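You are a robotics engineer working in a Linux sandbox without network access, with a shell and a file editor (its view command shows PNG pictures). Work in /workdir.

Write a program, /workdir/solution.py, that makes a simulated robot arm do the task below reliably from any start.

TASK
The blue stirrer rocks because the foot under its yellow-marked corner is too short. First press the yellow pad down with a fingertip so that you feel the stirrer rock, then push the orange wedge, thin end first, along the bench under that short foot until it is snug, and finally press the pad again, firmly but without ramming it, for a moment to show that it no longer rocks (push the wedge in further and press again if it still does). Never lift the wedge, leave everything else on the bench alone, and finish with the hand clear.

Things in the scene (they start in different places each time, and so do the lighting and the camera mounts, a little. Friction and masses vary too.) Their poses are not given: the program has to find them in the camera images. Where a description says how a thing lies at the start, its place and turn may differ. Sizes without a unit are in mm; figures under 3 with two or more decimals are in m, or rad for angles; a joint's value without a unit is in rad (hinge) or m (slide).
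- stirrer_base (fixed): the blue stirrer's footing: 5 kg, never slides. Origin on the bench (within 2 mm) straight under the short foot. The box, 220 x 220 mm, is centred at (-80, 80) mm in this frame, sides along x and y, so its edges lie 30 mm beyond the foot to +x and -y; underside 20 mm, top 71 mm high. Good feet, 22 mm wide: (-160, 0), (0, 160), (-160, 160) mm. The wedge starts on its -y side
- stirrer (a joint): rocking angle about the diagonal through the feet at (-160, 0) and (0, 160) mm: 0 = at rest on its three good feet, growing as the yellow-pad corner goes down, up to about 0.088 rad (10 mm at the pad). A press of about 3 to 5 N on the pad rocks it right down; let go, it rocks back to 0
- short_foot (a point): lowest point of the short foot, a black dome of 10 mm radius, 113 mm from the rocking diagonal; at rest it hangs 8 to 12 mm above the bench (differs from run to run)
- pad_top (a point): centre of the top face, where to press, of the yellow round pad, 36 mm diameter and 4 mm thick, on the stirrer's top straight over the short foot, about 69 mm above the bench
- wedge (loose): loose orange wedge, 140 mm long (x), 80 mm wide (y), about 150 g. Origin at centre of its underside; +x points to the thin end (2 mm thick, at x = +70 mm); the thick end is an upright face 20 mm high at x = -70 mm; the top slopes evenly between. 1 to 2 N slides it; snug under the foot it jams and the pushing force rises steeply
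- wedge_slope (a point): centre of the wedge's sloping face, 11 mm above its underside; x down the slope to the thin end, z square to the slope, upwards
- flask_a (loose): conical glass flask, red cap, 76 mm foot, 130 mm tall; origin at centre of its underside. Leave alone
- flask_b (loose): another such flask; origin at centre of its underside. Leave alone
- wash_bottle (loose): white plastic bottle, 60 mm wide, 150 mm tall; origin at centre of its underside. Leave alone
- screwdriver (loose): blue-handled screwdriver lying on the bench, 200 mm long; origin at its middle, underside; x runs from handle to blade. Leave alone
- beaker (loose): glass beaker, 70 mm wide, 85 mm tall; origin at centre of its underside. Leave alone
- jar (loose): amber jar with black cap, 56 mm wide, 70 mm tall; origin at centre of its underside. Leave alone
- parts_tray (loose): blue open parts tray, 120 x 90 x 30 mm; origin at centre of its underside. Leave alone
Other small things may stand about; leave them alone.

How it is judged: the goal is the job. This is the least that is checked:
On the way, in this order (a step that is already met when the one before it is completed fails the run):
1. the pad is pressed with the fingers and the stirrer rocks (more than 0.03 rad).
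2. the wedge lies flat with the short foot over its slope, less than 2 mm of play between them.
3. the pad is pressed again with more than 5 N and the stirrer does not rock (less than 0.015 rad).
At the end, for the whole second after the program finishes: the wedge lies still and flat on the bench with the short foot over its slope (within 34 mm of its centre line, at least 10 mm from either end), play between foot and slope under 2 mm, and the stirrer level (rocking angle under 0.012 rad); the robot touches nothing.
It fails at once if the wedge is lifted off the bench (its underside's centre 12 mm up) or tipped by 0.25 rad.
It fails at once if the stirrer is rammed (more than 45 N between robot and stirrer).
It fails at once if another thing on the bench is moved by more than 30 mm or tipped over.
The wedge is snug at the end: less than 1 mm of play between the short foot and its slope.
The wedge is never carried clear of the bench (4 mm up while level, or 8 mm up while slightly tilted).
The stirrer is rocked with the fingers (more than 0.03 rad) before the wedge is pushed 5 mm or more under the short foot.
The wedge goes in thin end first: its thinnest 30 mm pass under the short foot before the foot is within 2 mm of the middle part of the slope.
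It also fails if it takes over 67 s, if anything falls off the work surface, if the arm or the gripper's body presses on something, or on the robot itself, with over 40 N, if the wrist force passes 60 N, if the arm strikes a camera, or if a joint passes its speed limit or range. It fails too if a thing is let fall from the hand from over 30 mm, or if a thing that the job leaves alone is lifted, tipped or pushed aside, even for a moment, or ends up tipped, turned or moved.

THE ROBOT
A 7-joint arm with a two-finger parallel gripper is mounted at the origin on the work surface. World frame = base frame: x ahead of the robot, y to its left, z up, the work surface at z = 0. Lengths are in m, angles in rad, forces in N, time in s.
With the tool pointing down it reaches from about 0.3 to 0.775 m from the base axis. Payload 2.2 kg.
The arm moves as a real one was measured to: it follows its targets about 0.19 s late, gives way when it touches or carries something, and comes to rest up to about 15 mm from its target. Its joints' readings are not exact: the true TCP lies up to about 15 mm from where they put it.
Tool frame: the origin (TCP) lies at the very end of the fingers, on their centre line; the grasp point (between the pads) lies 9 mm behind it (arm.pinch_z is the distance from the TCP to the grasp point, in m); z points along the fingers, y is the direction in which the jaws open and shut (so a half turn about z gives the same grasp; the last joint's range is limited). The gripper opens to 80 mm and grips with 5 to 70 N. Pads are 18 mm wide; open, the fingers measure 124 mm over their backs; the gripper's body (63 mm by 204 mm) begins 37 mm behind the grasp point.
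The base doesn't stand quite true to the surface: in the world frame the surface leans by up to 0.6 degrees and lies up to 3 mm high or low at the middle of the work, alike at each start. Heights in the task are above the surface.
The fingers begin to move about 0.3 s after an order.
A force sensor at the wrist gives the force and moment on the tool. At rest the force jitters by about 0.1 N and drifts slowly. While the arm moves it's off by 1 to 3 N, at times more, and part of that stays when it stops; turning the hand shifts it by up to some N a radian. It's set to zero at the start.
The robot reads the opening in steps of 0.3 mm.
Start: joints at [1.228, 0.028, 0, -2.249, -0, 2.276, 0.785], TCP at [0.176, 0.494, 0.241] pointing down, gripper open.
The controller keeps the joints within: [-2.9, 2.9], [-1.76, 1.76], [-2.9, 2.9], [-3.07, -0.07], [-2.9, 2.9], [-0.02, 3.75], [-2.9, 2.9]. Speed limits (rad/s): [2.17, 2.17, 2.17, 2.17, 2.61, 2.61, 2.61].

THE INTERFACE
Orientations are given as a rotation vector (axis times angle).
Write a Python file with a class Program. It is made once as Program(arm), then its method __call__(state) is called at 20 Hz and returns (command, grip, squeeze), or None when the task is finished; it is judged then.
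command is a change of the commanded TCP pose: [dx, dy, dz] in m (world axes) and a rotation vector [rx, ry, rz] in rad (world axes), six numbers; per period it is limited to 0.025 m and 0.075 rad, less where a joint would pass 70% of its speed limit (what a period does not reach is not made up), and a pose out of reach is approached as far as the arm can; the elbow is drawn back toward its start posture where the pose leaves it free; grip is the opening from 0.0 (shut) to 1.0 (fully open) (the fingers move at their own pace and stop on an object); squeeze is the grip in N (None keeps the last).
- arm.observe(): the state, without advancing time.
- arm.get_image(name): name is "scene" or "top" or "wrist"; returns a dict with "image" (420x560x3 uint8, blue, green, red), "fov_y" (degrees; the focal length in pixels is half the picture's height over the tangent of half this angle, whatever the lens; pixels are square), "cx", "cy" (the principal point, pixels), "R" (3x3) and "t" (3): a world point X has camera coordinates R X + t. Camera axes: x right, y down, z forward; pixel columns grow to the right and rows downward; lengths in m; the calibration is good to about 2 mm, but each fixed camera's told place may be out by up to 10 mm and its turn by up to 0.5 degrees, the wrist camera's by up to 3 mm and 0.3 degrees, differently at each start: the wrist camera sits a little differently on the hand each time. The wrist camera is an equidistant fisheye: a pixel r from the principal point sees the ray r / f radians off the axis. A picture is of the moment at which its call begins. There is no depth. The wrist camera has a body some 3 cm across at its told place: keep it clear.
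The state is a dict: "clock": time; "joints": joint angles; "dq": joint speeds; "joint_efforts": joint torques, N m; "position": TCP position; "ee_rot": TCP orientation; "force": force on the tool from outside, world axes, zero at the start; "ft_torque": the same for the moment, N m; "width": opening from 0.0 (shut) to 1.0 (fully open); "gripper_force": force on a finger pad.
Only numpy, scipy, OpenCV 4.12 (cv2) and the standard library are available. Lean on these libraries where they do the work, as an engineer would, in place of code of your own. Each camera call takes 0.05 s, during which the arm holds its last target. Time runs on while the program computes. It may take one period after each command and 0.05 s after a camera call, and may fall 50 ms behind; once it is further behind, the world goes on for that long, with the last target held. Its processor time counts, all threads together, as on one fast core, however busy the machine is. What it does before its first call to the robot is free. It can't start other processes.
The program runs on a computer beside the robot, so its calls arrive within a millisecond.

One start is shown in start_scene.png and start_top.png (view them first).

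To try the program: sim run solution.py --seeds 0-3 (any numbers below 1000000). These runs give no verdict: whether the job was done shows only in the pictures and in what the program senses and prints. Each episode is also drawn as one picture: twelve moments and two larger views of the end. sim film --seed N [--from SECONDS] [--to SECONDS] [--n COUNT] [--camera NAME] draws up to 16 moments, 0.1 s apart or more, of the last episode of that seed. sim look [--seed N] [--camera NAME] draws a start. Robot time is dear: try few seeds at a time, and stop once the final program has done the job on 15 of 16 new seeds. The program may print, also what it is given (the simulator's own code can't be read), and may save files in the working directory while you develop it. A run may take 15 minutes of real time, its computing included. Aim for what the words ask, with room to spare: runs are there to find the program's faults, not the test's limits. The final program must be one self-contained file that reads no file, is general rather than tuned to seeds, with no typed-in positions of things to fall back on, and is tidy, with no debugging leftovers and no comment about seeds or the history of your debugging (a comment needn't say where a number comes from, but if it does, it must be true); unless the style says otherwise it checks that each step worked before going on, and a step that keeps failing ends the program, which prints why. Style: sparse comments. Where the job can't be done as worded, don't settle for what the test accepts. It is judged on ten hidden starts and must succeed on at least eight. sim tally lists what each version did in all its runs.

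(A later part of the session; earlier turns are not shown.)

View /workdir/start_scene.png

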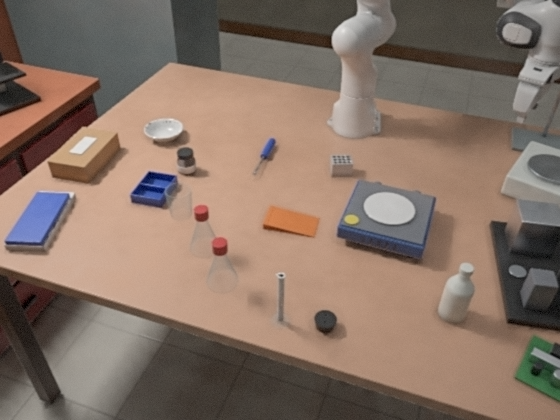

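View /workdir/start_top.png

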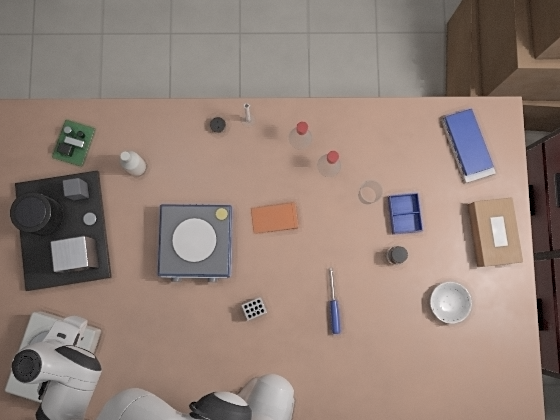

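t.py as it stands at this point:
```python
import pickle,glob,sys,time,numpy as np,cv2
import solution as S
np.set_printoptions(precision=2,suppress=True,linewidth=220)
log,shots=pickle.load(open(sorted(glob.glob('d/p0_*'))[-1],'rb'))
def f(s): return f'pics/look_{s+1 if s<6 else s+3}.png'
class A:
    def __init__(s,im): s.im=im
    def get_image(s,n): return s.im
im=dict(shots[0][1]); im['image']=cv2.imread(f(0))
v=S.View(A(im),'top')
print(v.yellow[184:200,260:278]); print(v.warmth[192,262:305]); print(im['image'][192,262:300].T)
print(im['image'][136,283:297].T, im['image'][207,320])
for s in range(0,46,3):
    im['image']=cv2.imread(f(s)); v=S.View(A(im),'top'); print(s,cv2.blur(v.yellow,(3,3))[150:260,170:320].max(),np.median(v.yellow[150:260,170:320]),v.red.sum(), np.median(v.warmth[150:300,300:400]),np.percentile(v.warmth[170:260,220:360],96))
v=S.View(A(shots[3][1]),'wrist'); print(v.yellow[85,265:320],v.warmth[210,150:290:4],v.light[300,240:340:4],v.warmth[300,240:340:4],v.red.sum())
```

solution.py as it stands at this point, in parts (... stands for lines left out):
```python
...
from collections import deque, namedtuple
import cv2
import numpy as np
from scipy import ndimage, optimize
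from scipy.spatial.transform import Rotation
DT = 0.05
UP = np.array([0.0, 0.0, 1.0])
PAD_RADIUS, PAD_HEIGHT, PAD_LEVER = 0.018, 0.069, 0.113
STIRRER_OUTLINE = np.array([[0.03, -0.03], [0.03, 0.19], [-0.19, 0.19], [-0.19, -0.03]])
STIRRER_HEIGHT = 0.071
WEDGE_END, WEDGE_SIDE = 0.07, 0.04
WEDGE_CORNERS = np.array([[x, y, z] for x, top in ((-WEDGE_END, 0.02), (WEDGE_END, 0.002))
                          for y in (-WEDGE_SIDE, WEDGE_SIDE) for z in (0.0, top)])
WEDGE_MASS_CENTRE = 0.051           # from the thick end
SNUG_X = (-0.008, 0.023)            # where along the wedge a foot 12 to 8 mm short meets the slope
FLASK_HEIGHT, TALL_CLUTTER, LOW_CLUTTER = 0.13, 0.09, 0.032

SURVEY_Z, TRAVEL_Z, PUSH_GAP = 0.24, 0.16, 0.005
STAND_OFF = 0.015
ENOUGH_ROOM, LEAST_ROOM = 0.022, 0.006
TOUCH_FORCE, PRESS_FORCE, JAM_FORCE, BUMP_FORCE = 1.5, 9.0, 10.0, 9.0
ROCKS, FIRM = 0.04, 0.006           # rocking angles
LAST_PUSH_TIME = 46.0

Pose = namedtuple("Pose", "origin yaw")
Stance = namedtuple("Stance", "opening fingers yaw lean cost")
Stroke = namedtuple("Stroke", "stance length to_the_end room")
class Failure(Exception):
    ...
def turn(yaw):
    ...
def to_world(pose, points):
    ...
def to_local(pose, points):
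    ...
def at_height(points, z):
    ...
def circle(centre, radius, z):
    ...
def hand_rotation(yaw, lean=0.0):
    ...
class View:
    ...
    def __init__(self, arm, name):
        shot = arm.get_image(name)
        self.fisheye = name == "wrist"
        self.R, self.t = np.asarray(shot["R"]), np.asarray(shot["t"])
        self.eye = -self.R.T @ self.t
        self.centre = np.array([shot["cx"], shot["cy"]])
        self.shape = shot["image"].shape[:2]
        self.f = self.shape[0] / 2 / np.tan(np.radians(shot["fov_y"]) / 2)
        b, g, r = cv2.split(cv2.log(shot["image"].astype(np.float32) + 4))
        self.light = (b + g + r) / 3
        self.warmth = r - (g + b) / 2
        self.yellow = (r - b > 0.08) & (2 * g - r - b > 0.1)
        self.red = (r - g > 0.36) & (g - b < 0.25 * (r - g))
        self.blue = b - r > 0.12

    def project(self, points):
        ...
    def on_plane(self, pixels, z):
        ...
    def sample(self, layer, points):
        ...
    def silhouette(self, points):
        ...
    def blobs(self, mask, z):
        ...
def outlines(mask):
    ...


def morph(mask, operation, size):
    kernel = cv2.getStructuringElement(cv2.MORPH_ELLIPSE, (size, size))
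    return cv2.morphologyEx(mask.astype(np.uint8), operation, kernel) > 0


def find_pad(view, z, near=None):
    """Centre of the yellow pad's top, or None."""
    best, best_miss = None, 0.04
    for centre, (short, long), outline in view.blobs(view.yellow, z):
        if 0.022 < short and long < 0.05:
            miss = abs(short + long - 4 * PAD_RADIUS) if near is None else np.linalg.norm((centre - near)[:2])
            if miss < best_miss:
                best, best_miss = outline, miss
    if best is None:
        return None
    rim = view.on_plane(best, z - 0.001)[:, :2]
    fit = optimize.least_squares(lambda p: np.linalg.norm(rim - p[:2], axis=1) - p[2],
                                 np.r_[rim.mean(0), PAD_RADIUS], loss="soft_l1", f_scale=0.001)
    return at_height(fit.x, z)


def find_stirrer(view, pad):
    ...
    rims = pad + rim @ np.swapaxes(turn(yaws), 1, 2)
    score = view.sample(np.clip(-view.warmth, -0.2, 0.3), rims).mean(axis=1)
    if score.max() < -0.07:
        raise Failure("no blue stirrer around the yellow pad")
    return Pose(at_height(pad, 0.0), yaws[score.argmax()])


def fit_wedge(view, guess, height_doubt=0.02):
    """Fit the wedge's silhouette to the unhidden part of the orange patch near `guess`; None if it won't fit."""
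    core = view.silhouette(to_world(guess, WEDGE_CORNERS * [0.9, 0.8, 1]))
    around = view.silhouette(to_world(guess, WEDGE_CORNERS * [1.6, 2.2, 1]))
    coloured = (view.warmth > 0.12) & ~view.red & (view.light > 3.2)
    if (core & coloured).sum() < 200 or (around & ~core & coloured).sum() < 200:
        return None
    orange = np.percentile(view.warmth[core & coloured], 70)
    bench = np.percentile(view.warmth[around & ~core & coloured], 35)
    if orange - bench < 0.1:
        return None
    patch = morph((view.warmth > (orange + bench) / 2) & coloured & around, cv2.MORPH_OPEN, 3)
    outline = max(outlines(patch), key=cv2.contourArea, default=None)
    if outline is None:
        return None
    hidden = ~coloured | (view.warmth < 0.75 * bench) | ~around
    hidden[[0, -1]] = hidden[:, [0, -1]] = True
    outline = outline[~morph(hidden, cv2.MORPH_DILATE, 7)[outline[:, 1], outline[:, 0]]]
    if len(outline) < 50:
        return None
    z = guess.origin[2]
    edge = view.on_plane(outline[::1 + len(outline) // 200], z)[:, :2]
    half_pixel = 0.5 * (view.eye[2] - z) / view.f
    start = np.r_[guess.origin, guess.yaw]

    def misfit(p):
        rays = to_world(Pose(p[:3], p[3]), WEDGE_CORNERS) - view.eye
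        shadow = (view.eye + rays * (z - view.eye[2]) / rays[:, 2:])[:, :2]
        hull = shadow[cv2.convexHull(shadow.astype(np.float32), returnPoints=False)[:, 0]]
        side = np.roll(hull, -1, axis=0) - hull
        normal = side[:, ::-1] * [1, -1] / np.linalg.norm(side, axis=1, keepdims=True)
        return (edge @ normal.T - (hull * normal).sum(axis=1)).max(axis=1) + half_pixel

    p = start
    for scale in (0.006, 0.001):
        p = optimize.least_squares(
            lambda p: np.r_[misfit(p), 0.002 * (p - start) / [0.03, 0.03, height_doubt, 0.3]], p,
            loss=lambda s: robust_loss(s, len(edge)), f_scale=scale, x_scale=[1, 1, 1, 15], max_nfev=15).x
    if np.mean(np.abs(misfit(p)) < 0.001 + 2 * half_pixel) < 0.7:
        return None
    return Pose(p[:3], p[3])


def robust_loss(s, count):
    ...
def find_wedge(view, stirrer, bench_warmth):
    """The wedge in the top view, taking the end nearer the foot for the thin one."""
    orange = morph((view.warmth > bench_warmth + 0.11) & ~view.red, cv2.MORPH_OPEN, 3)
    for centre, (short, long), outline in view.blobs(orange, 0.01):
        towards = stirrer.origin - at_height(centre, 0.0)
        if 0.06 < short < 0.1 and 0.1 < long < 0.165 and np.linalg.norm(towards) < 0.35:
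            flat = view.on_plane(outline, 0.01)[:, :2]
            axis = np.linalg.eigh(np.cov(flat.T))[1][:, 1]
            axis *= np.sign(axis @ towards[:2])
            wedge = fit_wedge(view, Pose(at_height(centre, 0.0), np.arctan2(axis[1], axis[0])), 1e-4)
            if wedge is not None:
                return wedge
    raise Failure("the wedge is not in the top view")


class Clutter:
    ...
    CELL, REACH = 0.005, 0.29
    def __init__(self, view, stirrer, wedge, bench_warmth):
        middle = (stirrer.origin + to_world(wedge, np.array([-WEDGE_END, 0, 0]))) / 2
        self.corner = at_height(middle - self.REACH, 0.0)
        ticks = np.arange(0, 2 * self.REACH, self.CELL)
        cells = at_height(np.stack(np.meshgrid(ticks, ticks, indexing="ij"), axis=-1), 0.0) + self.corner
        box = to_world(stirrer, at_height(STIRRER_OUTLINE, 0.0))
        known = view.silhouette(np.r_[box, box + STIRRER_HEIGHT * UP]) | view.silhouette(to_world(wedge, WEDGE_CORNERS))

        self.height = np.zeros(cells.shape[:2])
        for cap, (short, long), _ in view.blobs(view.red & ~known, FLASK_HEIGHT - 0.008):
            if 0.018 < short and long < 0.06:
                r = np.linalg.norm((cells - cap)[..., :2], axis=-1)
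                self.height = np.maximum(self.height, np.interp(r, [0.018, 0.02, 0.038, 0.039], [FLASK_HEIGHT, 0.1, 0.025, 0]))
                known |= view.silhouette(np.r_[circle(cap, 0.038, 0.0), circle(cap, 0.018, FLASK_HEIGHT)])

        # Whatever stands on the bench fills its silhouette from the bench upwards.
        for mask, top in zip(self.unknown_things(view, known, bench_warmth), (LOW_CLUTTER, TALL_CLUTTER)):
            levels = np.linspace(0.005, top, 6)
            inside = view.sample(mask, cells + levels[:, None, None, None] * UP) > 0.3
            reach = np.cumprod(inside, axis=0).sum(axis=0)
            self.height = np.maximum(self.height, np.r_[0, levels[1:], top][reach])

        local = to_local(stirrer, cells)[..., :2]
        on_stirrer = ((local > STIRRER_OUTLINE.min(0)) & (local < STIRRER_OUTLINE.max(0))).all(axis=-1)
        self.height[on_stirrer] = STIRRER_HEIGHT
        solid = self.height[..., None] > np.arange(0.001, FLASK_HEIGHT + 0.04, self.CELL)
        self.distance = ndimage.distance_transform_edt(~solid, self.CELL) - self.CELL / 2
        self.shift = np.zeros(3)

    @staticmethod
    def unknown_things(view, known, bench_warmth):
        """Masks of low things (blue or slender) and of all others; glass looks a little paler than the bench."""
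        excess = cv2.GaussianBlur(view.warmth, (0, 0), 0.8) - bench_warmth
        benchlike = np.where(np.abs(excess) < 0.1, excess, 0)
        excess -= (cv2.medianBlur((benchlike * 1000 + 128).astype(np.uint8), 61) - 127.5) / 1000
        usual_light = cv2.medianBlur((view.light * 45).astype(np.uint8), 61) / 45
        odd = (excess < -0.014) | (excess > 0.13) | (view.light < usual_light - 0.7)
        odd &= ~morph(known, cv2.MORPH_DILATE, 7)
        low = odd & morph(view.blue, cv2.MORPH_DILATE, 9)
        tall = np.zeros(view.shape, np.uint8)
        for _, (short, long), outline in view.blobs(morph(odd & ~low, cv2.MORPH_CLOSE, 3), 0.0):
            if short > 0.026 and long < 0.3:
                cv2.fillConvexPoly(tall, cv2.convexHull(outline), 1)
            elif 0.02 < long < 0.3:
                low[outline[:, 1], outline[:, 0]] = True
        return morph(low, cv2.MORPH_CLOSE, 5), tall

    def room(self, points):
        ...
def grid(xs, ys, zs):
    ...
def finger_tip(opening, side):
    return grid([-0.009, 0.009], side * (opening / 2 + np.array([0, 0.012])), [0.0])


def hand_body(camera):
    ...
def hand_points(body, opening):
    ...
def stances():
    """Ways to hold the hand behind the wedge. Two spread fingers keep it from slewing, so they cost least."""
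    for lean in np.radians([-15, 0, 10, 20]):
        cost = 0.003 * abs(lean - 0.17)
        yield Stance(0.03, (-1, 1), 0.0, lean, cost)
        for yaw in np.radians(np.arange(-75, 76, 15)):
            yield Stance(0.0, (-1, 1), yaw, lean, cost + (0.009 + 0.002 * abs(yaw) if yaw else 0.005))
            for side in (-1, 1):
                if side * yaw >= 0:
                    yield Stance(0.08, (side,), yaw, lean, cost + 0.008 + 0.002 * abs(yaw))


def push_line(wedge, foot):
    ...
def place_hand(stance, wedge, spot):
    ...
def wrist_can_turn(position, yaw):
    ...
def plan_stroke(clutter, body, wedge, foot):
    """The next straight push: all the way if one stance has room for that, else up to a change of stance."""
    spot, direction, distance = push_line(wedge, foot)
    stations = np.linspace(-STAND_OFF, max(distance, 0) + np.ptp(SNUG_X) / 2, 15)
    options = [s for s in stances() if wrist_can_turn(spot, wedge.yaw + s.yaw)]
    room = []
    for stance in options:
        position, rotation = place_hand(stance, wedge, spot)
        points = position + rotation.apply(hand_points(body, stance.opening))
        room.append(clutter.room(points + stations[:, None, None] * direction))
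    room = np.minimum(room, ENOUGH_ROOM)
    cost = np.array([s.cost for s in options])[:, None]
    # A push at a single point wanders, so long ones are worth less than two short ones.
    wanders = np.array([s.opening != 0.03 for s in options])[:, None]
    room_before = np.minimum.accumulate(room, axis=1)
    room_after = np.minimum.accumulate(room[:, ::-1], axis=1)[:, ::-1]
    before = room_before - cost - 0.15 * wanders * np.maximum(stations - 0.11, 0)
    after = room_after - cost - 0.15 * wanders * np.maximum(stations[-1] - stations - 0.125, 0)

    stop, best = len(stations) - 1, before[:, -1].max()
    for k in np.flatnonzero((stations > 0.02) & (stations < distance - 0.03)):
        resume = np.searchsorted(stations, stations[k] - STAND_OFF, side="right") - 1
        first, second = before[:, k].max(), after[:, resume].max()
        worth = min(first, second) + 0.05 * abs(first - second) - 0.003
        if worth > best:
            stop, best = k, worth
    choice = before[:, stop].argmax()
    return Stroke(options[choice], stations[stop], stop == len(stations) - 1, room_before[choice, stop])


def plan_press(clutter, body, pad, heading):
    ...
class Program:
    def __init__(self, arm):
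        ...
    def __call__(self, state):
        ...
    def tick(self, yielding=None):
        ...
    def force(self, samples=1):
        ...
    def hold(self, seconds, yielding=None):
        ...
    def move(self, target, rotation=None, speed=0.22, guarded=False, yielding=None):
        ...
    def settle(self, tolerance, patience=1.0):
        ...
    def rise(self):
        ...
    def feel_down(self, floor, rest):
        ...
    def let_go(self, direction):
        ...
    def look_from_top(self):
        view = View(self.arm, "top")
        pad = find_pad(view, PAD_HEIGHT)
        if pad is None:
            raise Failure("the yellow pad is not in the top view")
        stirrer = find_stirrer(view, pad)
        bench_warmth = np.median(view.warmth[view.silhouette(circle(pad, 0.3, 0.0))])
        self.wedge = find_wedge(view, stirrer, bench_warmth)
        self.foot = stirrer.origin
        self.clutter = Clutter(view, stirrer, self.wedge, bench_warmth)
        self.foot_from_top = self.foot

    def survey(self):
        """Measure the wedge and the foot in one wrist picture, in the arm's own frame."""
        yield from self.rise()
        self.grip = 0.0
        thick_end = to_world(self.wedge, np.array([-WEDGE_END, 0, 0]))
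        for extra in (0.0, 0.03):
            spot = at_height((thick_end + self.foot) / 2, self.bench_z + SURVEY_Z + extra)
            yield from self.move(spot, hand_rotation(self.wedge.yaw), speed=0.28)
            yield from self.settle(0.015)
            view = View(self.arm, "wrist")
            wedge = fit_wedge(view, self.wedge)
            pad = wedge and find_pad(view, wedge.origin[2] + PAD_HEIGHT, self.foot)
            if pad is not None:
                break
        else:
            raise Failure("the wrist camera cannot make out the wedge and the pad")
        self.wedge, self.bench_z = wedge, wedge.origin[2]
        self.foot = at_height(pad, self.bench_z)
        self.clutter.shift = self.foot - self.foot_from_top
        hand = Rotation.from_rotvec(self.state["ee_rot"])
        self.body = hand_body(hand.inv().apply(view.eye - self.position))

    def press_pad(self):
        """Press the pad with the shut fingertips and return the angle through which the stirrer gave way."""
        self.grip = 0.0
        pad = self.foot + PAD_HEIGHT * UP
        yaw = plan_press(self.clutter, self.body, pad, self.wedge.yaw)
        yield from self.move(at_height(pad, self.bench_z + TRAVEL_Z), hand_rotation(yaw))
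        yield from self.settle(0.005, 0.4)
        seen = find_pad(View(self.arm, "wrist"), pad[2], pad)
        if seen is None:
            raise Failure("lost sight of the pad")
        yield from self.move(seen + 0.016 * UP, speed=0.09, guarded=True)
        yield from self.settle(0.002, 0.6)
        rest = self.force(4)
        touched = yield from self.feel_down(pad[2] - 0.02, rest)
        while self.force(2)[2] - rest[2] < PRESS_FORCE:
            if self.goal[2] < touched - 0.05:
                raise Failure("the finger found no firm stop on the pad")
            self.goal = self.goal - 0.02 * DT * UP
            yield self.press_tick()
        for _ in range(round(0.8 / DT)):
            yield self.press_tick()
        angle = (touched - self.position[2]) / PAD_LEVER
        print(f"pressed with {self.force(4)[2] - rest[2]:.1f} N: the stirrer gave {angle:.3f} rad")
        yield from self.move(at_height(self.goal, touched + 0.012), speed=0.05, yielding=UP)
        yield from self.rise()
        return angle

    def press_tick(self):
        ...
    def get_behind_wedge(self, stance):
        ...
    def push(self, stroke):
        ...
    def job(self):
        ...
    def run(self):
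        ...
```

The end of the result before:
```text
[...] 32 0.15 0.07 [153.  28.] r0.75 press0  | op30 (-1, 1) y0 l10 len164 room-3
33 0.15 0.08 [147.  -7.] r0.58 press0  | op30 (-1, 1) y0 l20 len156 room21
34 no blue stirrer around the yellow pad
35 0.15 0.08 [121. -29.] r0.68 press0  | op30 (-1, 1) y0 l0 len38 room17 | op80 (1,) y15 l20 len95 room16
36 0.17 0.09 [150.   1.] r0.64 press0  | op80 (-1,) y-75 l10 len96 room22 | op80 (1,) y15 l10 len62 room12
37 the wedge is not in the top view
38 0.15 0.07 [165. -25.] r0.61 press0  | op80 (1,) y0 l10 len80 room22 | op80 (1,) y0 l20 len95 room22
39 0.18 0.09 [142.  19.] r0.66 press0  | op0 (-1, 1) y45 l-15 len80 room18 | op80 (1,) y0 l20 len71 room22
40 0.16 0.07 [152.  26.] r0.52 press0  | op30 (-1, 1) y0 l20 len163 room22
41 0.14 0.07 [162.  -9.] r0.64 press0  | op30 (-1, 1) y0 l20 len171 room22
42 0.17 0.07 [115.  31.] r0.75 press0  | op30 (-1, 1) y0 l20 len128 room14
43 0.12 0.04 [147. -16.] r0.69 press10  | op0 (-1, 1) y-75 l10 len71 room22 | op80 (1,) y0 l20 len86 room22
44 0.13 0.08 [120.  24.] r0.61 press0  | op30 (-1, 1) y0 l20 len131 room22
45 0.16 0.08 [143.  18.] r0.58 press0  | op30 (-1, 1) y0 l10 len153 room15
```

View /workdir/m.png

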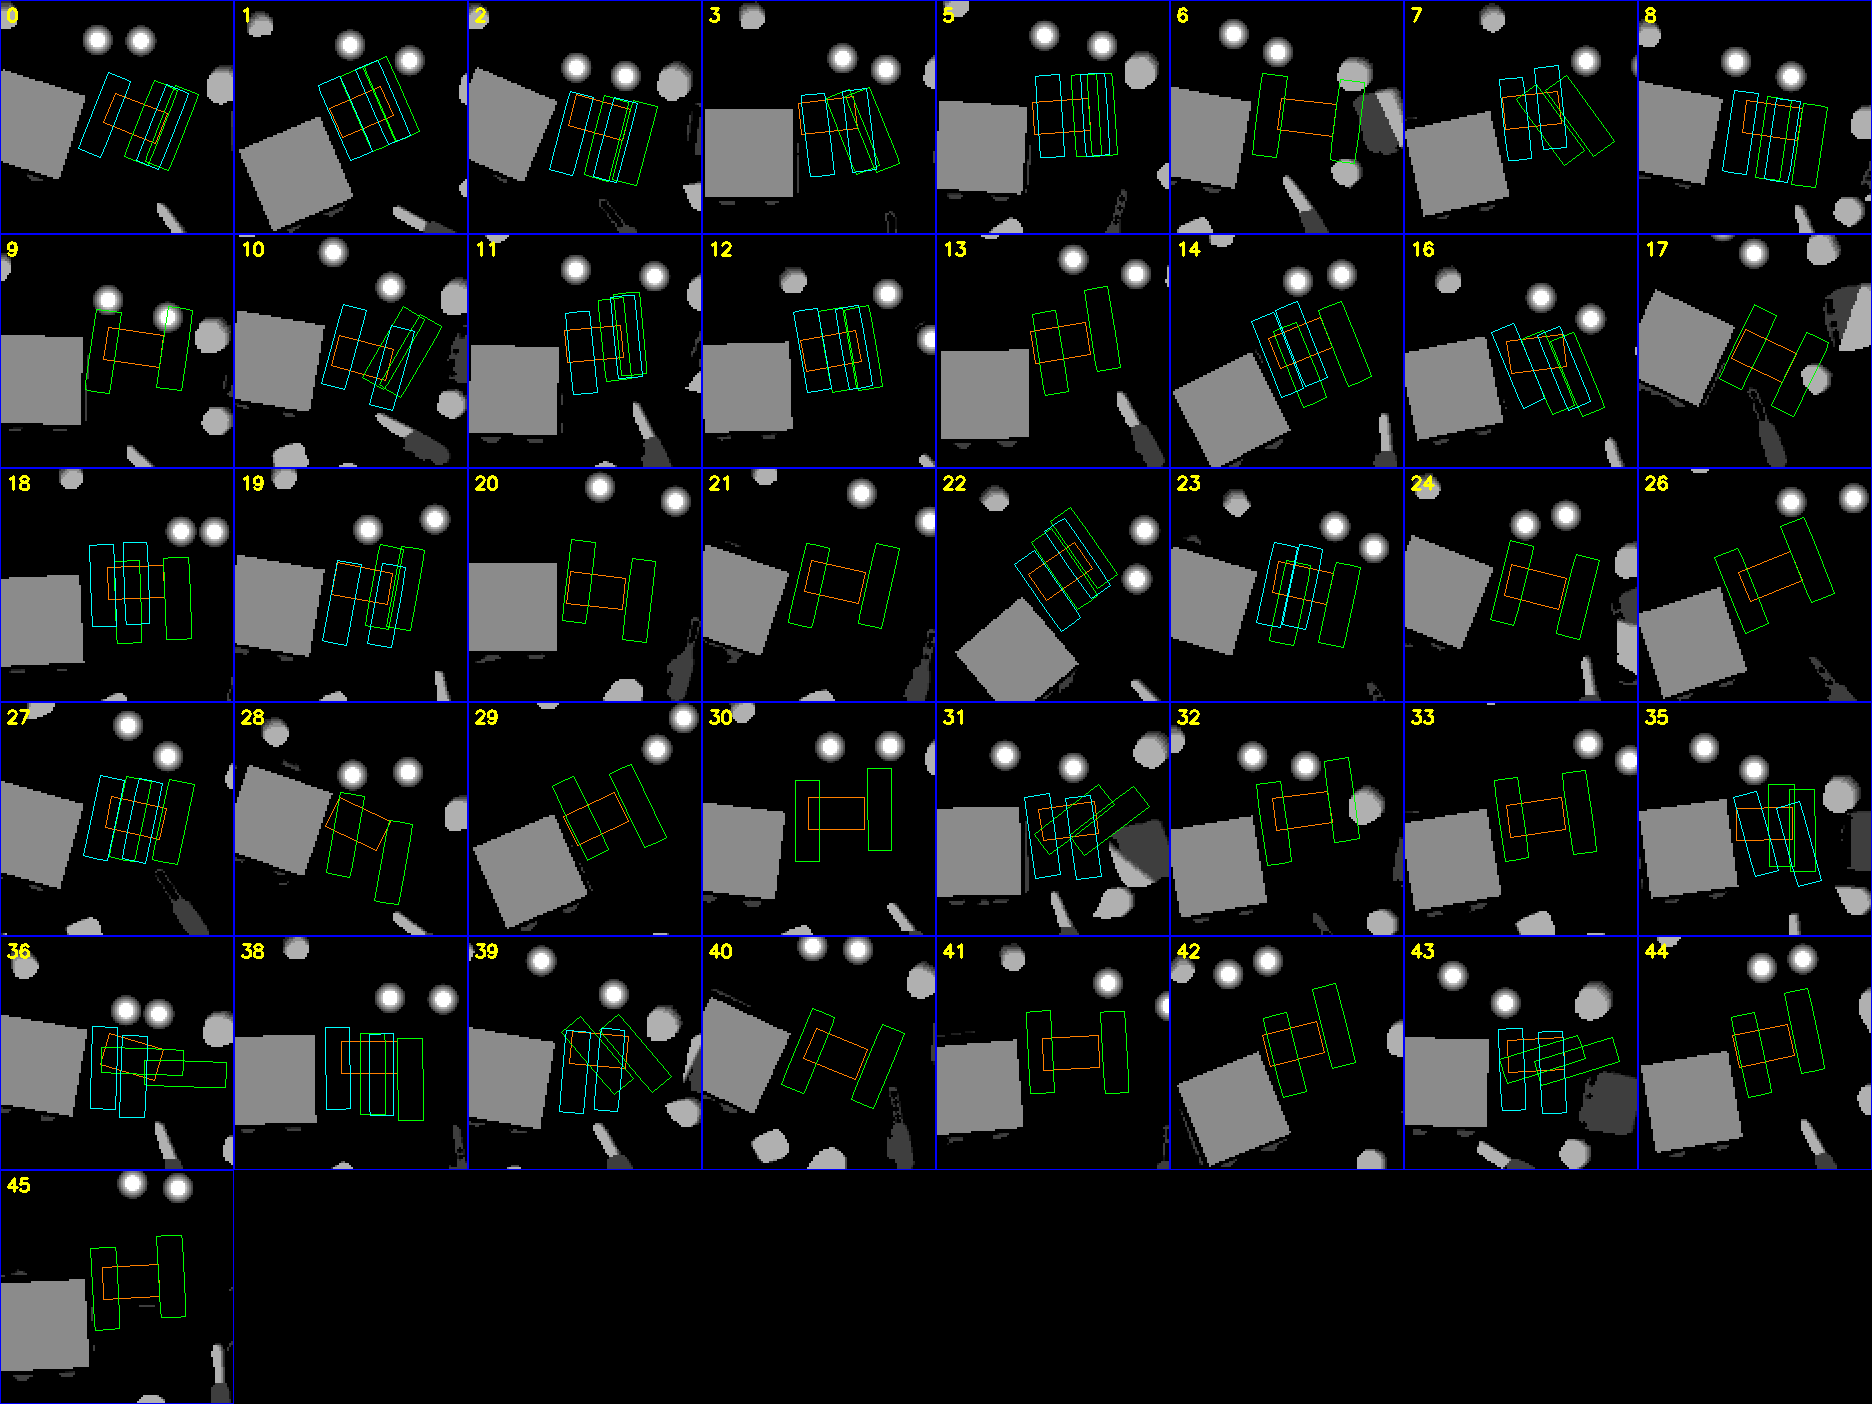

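```bash
cd /workdir; cat > t.py <<'E'
import pickle,glob,sys,time,numpy as np,cv2
import solution as S
np.set_printoptions(precision=3,suppress=True,linewidth=220)
log,shots=pickle.load(open(sorted(glob.glob('d/p0_*'))[-1],'rb'))
def f(s): return f'pics/look_{s+1 if s<6 else s+3}.png'
class A:
    def __init__(s,im): s.im=im
    def get_image(s,n): return s.im
im=dict(shots[0][1]);o=[]
for s in (4,37,15,25,34):
    im['image']=cv2.imread(f(s)); v=S.View(A(im),'top')
    print(s,[(c,np.array(d)) for c,d,_ in v.blobs(v.yellow,0.069)])
    print('  ',[(c,np.array(d)) for c,d,_ in v.blobs(S.morph((v.warmth>0.335)&~v.red,cv2.MORPH_OPEN,3),0.01) if .05<d[1]<.2])
    o.append(np.vstack([im['image'],np.dstack([v.yellow,v.warmth>0.335,v.red]).astype(np.uint8)*255]))
cv2.imwrite('m.png',np.hstack(o[:4]))
E
python3 t.py
```

View /workdir/m.png

```text
4 [(array([ 0.638, -0.015,  0.069]), array([0.032, 0.033])), (array([0.775, 0.57 , 0.069]), array([0.104, 0.132]))]
   [(array([ 0.484, -0.884,  0.01 ]), array([0.027, 0.109])), (array([ 0.484, -0.664,  0.01 ]), array([0.023, 0.2  ])), (array([ 0.555, -0.139,  0.01 ]), array([0.094, 0.144])), (array([ 0.842, -0.888,  0.01 ]), array([0.066, 0.087])), (array([ 0.943, -0.645,  0.01 ]), array([0.017, 0.071])), (array([ 1.054, -0.835,  0.01 ]), array([0.01 , 0.066])), (array([ 1.005, -0.751,  0.01 ]), array([0.089, 0.16 ])), (array([ 1.137, -0.914,  0.01 ]), array([0.053, 0.151])), (array([ 1.162, -0.723,  0.01 ]), array([0.017, 0.123])), (array([ 1.262, -0.896,  0.01 ]), array([0.035, 0.098]))]
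37 [(array([ 0.643, -0.07 ,  0.069]), array([0.037, 0.04 ])), (array([0.757, 0.58 , 0.069]), array([0.105, 0.133])), (array([ 0.864, -0.826,  0.069]), array([0.006, 0.029])), (array([ 0.898, -0.823,  0.069]), array([0.002, 0.013]))]
   [(array([ 0.591, -0.191,  0.01 ]), array([0.097, 0.148])), (array([ 1.149, -0.626,  0.01 ]), array([0.025, 0.06 ])), (array([ 1.272, -0.754,  0.01 ]), array([0.057, 0.076])), (array([ 1.284, -0.676,  0.01 ]), array([0.023, 0.052]))]
15 [(array([ 0.631, -0.057,  0.069]), array([0.037, 0.037])), (array([0.796, 0.573, 0.069]), array([0.104, 0.133]))]
   [(array([ 0.244, -0.866,  0.01 ]), array([0.03 , 0.062])), (array([ 0.493, -0.89 ,  0.01 ]), array([0.012, 0.084])), (array([ 0.502, -0.666,  0.01 ]), array([0.024, 0.195])), (array([ 0.567, -0.862,  0.01 ]), array([0.039, 0.068])), (array([ 0.582, -0.196,  0.01 ]), array([0.088, 0.144])), (array([0.656, 0.842, 0.01 ]), array([0.009, 0.087])), (array([ 0.738, -0.87 ,  0.01 ]), array([0.044, 0.067])), (array([0.742, 0.847, 0.01 ]), array([0.016, 0.073])), (array([ 0.793, -0.892,  0.01 ]), array([0.014, 0.093])), (array([ 0.872, -0.892,  0.01 ]), array([0.087, 0.088])), (array([ 0.949, -0.922,  0.01 ]), array([0.045, 0.088])), (array([ 1.088, -0.687,  0.01 ]), array([0.012, 0.122])), (array([ 1.191, -0.693,  0.01 ]), array([0.013, 0.064])), (array([ 1.256, -0.737,  0.01 ]), array([0.019, 0.101]))]
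25 [(array([ 0.624, -0.041,  0.069]), array([0.024, 0.025])), (array([0.776, 0.594, 0.069]), array([0.103, 0.131]))]
   [(array([ 0.554, -0.654,  0.01 ]), array([0.014, 0.098])), (array([ 0.65 , -0.854,  0.01 ]), array([0.015, 0.09 ])), (array([ 0.633, -0.155,  0.01 ]), array([0.092, 0.144])), (array([ 0.9  , -0.906,  0.01 ]), array([0.061, 0.133])), (array([ 1.151, -0.8  ,  0.01 ]), array([0.03 , 0.181])), (array([ 1.22 , -0.906,  0.01 ]), array([0.107, 0.182]))]
34 [(array([0.479, 0.072, 0.069]), array([0.03, 0.03])), (array([0.787, 0.586, 0.069]), array([0.104, 0.132]))]
   [(array([ 0.243, -0.845,  0.01 ]), array([0.052, 0.105])), (array([ 0.333, -0.882,  0.01 ]), array([0.024, 0.127])), (array([ 0.473, -0.068,  0.01 ]), array([0.09 , 0.144])), (array([ 0.53 , -0.902,  0.01 ]), array([0.012, 0.057])), (array([ 0.738, -0.911,  0.01 ]), array([0.025, 0.105])), (array([ 1.11, -0.94,  0.01]), array([0.023, 0.063])), (array([ 1.111, -0.705,  0.01 ]), array([0.013, 0.07 ])), (array([ 1.236, -0.71 ,  0.01 ]), array([0.017, 0.089]))]
```

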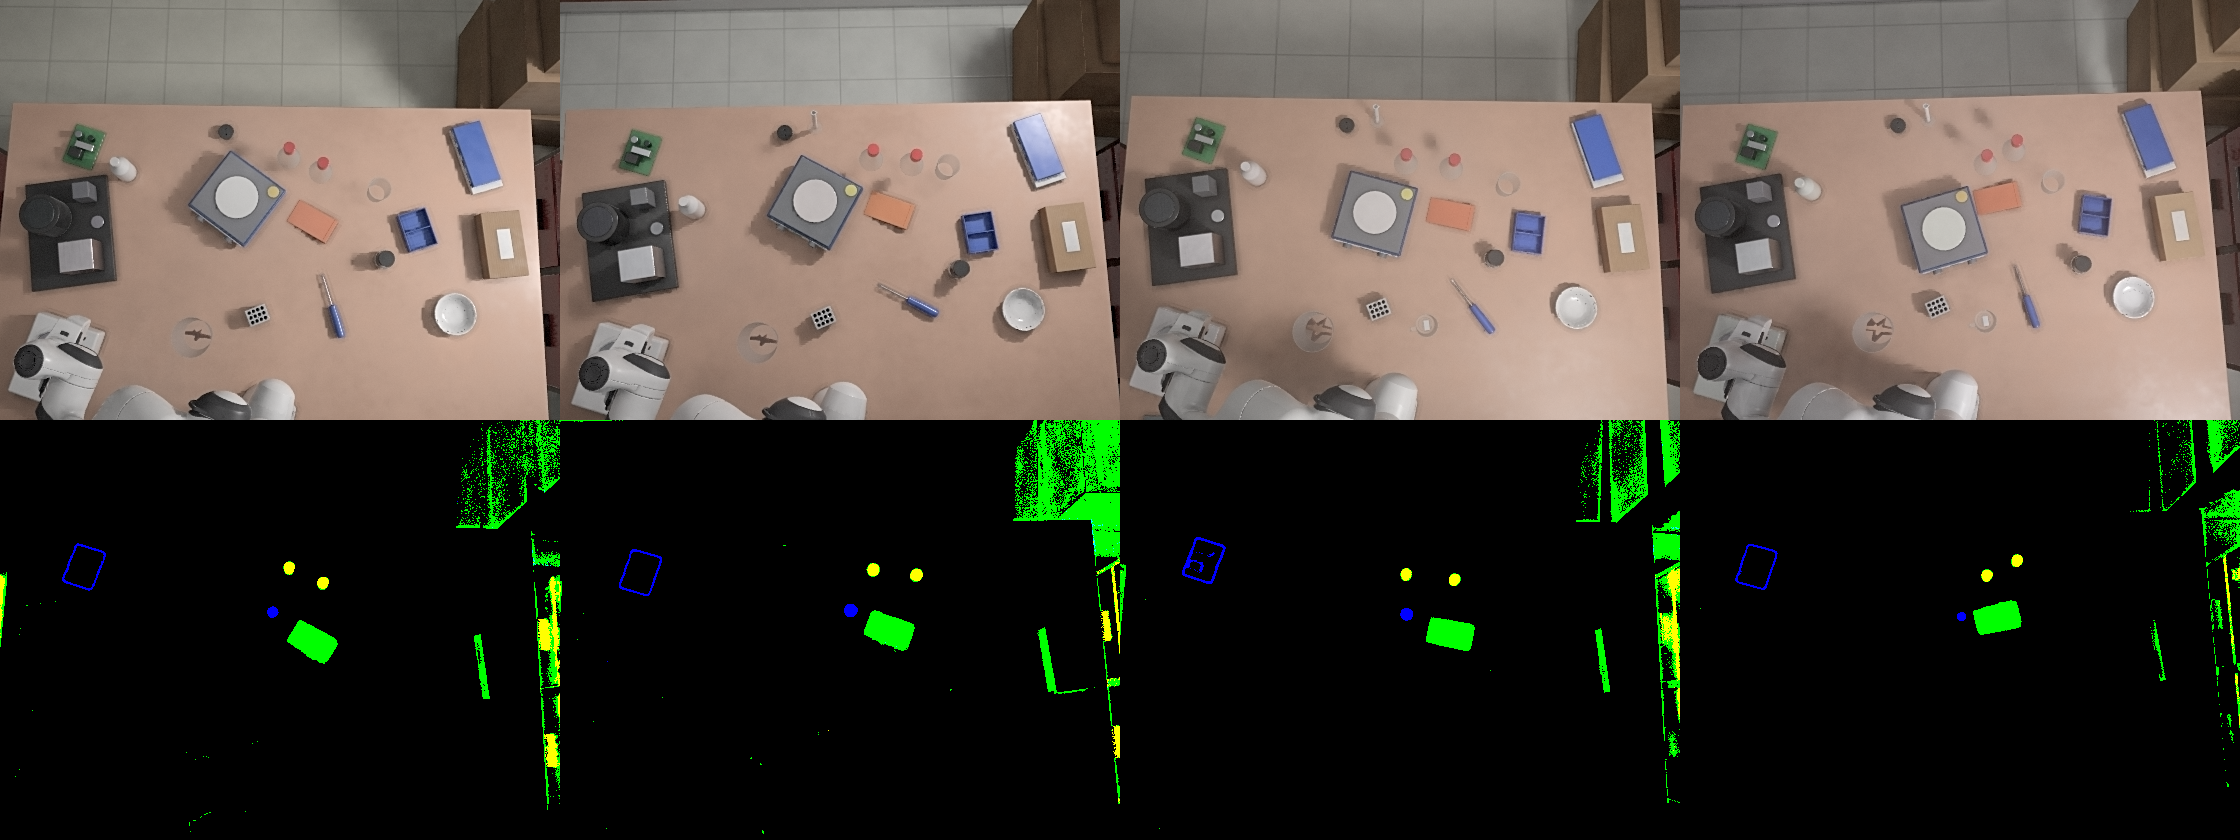

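```bash
cd /workdir; python3 - <<'E'
s=open('solution.py').read()
def rep(a,b):
    global s
    assert a in s,a
    s=s.replace(a,b)
def block(a,b,new):
    global s
    i=s.index(a); j=s.index(b,i); s=s[:i]+new+s[j:]
rep('cv2.split(cv2.log(shot["image"].astype(np.float32) + 4))','cv2.split(cv2.log(cv2.GaussianBlur(shot["image"].astype(np.float32), (0, 0), 1.0) + 4))')
rep("2 * g - r - b > 0.1)","2 * g - r - b > 0.07)")
block("def find_pad","def fit_wedge",'''def find_pads(view, z):
    """Centres of the yellow discs that are the size of the pad when taken to lie at height z."""
    for _, (short, long), outline in view.blobs(view.yellow, z):
        if 0.02 < short and long < 0.052:
            rim = view.on_plane(outline, z - 0.001)[:, :2]
            fit = optimize.least_squares(lambda p: np.linalg.norm(rim - p[:2], axis=1) - p[2],
                                         np.r_[rim.mean(0), PAD_RADIUS], loss="soft_l1", f_scale=0.001)
            yield at_height(fit.x, z)


def find_pad_near(view, expected):
    return next((pad for pad in find_pads(view, expected[2]) if np.linalg.norm(pad - expected) < 0.05), None)


def find_stirrer(view):
    """The stirrer's frame: turn its outline about the pad until it has cold colours inside and bench outside."""
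    yaws = np.radians(np.arange(-180, 180))
    best, best_score = None, 0.06
    for pad in find_pads(view, PAD_HEIGHT):
        score = 0
        for side in (-1, 1):
            corners = STIRRER_OUTLINE + side * 0.005 * np.sign(STIRRER_OUTLINE)
            rim = at_height(np.linspace(corners, np.roll(corners, 1, axis=0), 20).reshape(-1, 2), -0.01)
            score += side * view.sample(view.warmth.clip(0, 0.25), pad + rim @ np.swapaxes(turn(yaws), 1, 2)).mean(axis=1)
        if score.max() > best_score:
            best, best_score = Pose(at_height(pad, 0.0), yaws[score.argmax()]), score.max()
    if best is None:
        raise Failure("the stirrer and its yellow pad are not in the top view")
    return best


''')
block("        pad = find_pad(view, PAD_HEIGHT)","        self.wedge = find_wedge",'''        stirrer = find_stirrer(view)
        bench_warmth = np.median(view.warmth[view.silhouette(circle(stirrer.origin, 0.3, 0.0))])
''')
rep("find_pad(view, wedge.origin[2] + PAD_HEIGHT, self.foot)","find_pad_near(view, at_height(self.foot, wedge.origin[2] + PAD_HEIGHT))")
rep('find_pad(View(self.arm, "wrist"), pad[2], pad)','find_pad_near(View(self.arm, "wrist"), pad)')
rep("0.06 < short < 0.1 and 0.1 < long < 0.165","0.06 < short < 0.11 and 0.1 < long < 0.17")
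rep("< 0.001 + 2 * half_pixel) < 0.7","< 0.001 + 3 * half_pixel) < 0.7")
block("        excess = cv2.Gauss","    def room",'''        excess = view.warmth - bench_warmth
        benchlike = np.where(np.abs(excess) < 0.1, excess, 0)
        excess -= (cv2.medianBlur((benchlike * 1000 + 128).astype(np.uint8), 61) - 127.5) / 1000
        usual_light = cv2.medianBlur((view.light * 45).astype(np.uint8), 61) / 45
        # Colour bleeds, so an edge lies about halfway to the strongest colour near it.
        pale = excess < np.minimum(-0.013, 0.45 * ndimage.minimum_filter(excess, 7))
        odd = (pale | (excess > 0.13) | (view.light < usual_light - 0.7)) & ~morph(known, cv2.MORPH_DILATE, 7)
        low = odd & morph(view.blue, cv2.MORPH_DILATE, 7)
        tall = np.zeros(view.shape, np.uint8)
        for _, (short, long), outline in view.blobs(morph(odd & ~low, cv2.MORPH_CLOSE, 3), 0.0):
            if short > 0.026 and long < 0.3:
                cv2.fillConvexPoly(tall, cv2.convexHull(outline), 1)
            elif 0.02 < long < 0.3:
                low[outline[:, 1], outline[:, 0]] = True
        return morph(low, cv2.MORPH_CLOSE, 5), tall

''')
rep("UP) > 0.3","UP) > 0.5")
rep("np.r_[0, levels[1:], top][reach]","np.r_[0, levels][reach]")
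rep('''        local = to_local(stirrer, cells)[..., :2]
        on_stirrer = ((local > STIRRER_OUTLINE.min(0)) & (local < STIRRER_OUTLINE.max(0))).all(axis=-1)
        self.height[on_stirrer] = STIRRER_HEIGHT
''','''        # The stirrer is measured together with the wedge, so it needs less margin than the rest.
        local = to_local(stirrer, cells)[..., :2]
        on_stirrer = ((local > STIRRER_OUTLINE.min(0) + 0.004) & (local < STIRRER_OUTLINE.max(0) - 0.004)).all(axis=-1)
        self.height[on_stirrer] = STIRRER_HEIGHT - 0.004
''')
rep("ENOUGH_ROOM, LEAST_ROOM = 0.022, 0.006","ENOUGH_ROOM, LEAST_ROOM = 0.018, 0.004")
rep("[-15, 0, 10, 20]","[-25, -12, 0, 10, 20]")
rep("np.arange(-75, 76, 15)","np.arange(-90, 91, 15)")
rep("side * (opening / 2 + np.array([0, 0.012])), [0.0])","side * (opening / 2 + np.array([0, 0.012])), [0.0, -0.012])")
rep("room = np.minimum(room, ENOUGH_ROOM)\n","room = np.minimum(room, ENOUGH_ROOM)\n")
rep("before = room_before - cost","before = room_before - (room_before < LEAST_ROOM) - cost")
rep("after = room_after - cost","after = room_after - (room_after < LEAST_ROOM) - cost")
rep("0.05 * abs(first - second) - 0.003","0.05 * abs(first - second) - 0.004")
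open('solution.py','w').write(s)
E
OMP_NUM_THREADS=1 python3 off.py
```

View /workdir/m.png

```text
0 0.18 0.09 [162.  24.] r0.63 press0  | op30 (-1, 1) y0 l0 len39 room18 | op30 (-1, 1) y0 l20 len134 room18
1 0.10 0.05 [130.  -3.] r0.67 press0  | op30 (-1, 1) y0 l-25 len40 room18 | op30 (-1, 1) y0 l10 len99 room18
2 0.14 0.10 [145.  15.] r0.63 press20  | op80 (1,) y0 l10 len57 room18 | op80 (1,) y0 l10 len97 room18
3 0.14 0.10 [117.  -1.] r0.65 press0  | op80 (1,) y0 l0 len25 room18 | op80 (1,) y0 l10 len100 room18
4 0.14 0.07 [146.  -9.] r0.56 press-30  | op30 (-1, 1) y0 l0 len155 room10
5 0.11 0.06 [115.  -4.] r0.61 press0  | op30 (-1, 1) y0 l10 len123 room18
6 0.17 0.09 [170.  13.] r0.62 press0  | op0 (-1, 1) y75 l0 len96 room18 | op30 (-1, 1) y0 l10 len83 room18
7 0.12 0.12 [130.  24.] r0.65 press0  | op30 (-1, 1) y0 l-25 len41 room13 | op30 (-1, 1) y0 l10 len26 room18 | op30 (-1, 1) y0 l20 len74 room18
8 0.16 0.11 [161.  -6.] r0.67 press20  | op80 (1,) y0 l10 len77 room18 | op80 (1,) y0 l10 len92 room18
9 0.18 0.13 [154.  27.] r0.69 press0  | op80 (1,) y60 l-25 len100 room6 | op80 (1,) y15 l10 len64 room18
10 0.17 0.11 [140. -19.] r0.56 press0  | op30 (-1, 1) y0 l20 len149 room15
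11 0.13 0.11 [120.  28.] r0.60 press0  | op30 (-1, 1) y0 l10 len132 room15
12 0.14 0.06 [133. -15.] r0.69 press0  | op30 (-1, 1) y0 l-12 len30 room18 | op30 (-1, 1) y0 l10 len112 room18
13 0.12 0.05 [116.  29.] r0.60 press0  | op30 (-1, 1) y0 l10 len128 room18
14 0.11 0.05 [151.   7.] r0.65 press0  | op80 (1,) y0 l10 len109 room18 | op30 (-1, 1) y0 l20 len50 room16
15 0.10 0.06 [145. -20.] r0.62 press-40  | op80 (1,) y0 l-12 len58 room18 | op80 (1,) y0 l10 len97 room18
16 0.11 0.05 [149. -25.] r0.67 press0  | op80 (1,) y45 l0 len73 room18 | op80 (1,) y15 l20 len88 room18
17 0.10 0.06 [123.  -6.] r0.50 press0  | op80 (1,) y30 l-25 len37 room6 | op30 (-1, 1) y0 l10 len94 room14
18 0.10 0.06 [169.   8.] r0.63 press0  | op80 (1,) y0 l10 len95 room18 | op30 (-1, 1) y0 l20 len83 room18
19 0.09 0.06 [128.  15.] r0.58 press0  | op30 (-1, 1) y0 l20 len39 room16 | op80 (1,) y0 l20 len98 room18
20 0.10 0.07 [133. -24.] r0.49 press0  | op30 (-1, 1) y0 l20 len144 room11
21 0.12 0.06 [149.  30.] r0.57 press0  | op30 (-1, 1) y0 l10 len161 room18
22 0.13 0.06 [139.  31.] r0.73 press0  | op30 (-1, 1) y0 l-25 len56 room18 | op30 (-1, 1) y0 l20 len95 room17
23 0.12 0.06 [149.  22.] r0.68 press0  | op80 (1,) y0 l10 len109 room18 | op30 (-1, 1) y0 l10 len50 room18
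24 0.12 0.06 [143.   7.] r0.63 press0  | op30 (-1, 1) y0 l20 len152 room14
25 0.10 0.05 [111. -16.] r0.68 press0  | op80 (1,) y0 l-12 len33 room18 | op80 (1,) y0 l20 len87 room12
26 0.10 0.05 [159.   7.] r0.61 press0  | op30 (-1, 1) y0 l10 len168 room12
27 0.14 0.06 [166.  19.] r0.61 press0  | op30 (-1, 1) y0 l10 len175 room18
28 0.11 0.06 [116.  -9.] r0.59 press20  | op80 (1,) y15 l20 len125 room15
29 0.16 0.11 [122. -25.] r0.57 press0  | op30 (-1, 1) y0 l10 len133 room18
30 0.16 0.10 [158.  23.] r0.60 press0  | op30 (-1, 1) y0 l10 len168 room18
31 0.14 0.10 [149. -25.] r0.68 press0  | op80 (-1,) y-60 l10 len72 room18 | op80 (1,) y0 l10 len87 room18
32 0.14 0.09 [153.  33.] r0.75 press0  | op80 (1,) y0 l-25 len75 room8 | op80 (1,) y15 l10 len90 room18
33 0.12 0.05 [148.  -6.] r0.58 press0  | op30 (-1, 1) y0 l20 len157 room18
34 0.10 0.06 [139.  17.] r0.49 press0  | op30 (-1, 1) y0 l20 len149 room18
35 0.10 0.05 [120. -29.] r0.68 press0  | op30 (-1, 1) y0 l0 len38 room16 | op80 (1,) y15 l20 len95 room16
36 0.11 0.05 [152.   3.] r0.64 press0  | op80 (1,) y0 l0 len73 room18 | op80 (1,) y15 l10 len88 room12
37 0.11 0.05 [130.  -1.] r0.63 press30  | op30 (-1, 1) y0 l20 len139 room15
38 0.10 0.10 [169. -26.] r0.61 press0  | op30 (-1, 1) y0 l0 len179 room9
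39 0.14 0.10 [144.  20.] r0.66 press0  | op0 (-1, 1) y45 l-25 len57 room18 | op80 (1,) y0 l10 len96 room18
40 0.15 0.07 [153.  26.] r0.52 press0  | op30 (-1, 1) y0 l10 len164 room18
41 0.11 0.05 [165.  -5.] r0.64 press0  | op30 (-1, 1) y0 l20 len173 room18
42 0.11 0.05 [115.  32.] r0.75 press0  | op30 (-1, 1) y0 l20 len128 room18
43 0.10 0.05 [148. -18.] r0.69 press0  | op0 (-1, 1) y30 l0 len59 room18 | op80 (1,) y0 l10 len98 room18
44 0.11 0.05 [120.  24.] r0.61 press0  | op30 (-1, 1) y0 l10 len131 room18
45 0.11 0.05 [144.  19.] r0.58 press0  | op30 (-1, 1) y0 l10 len154 room15
```

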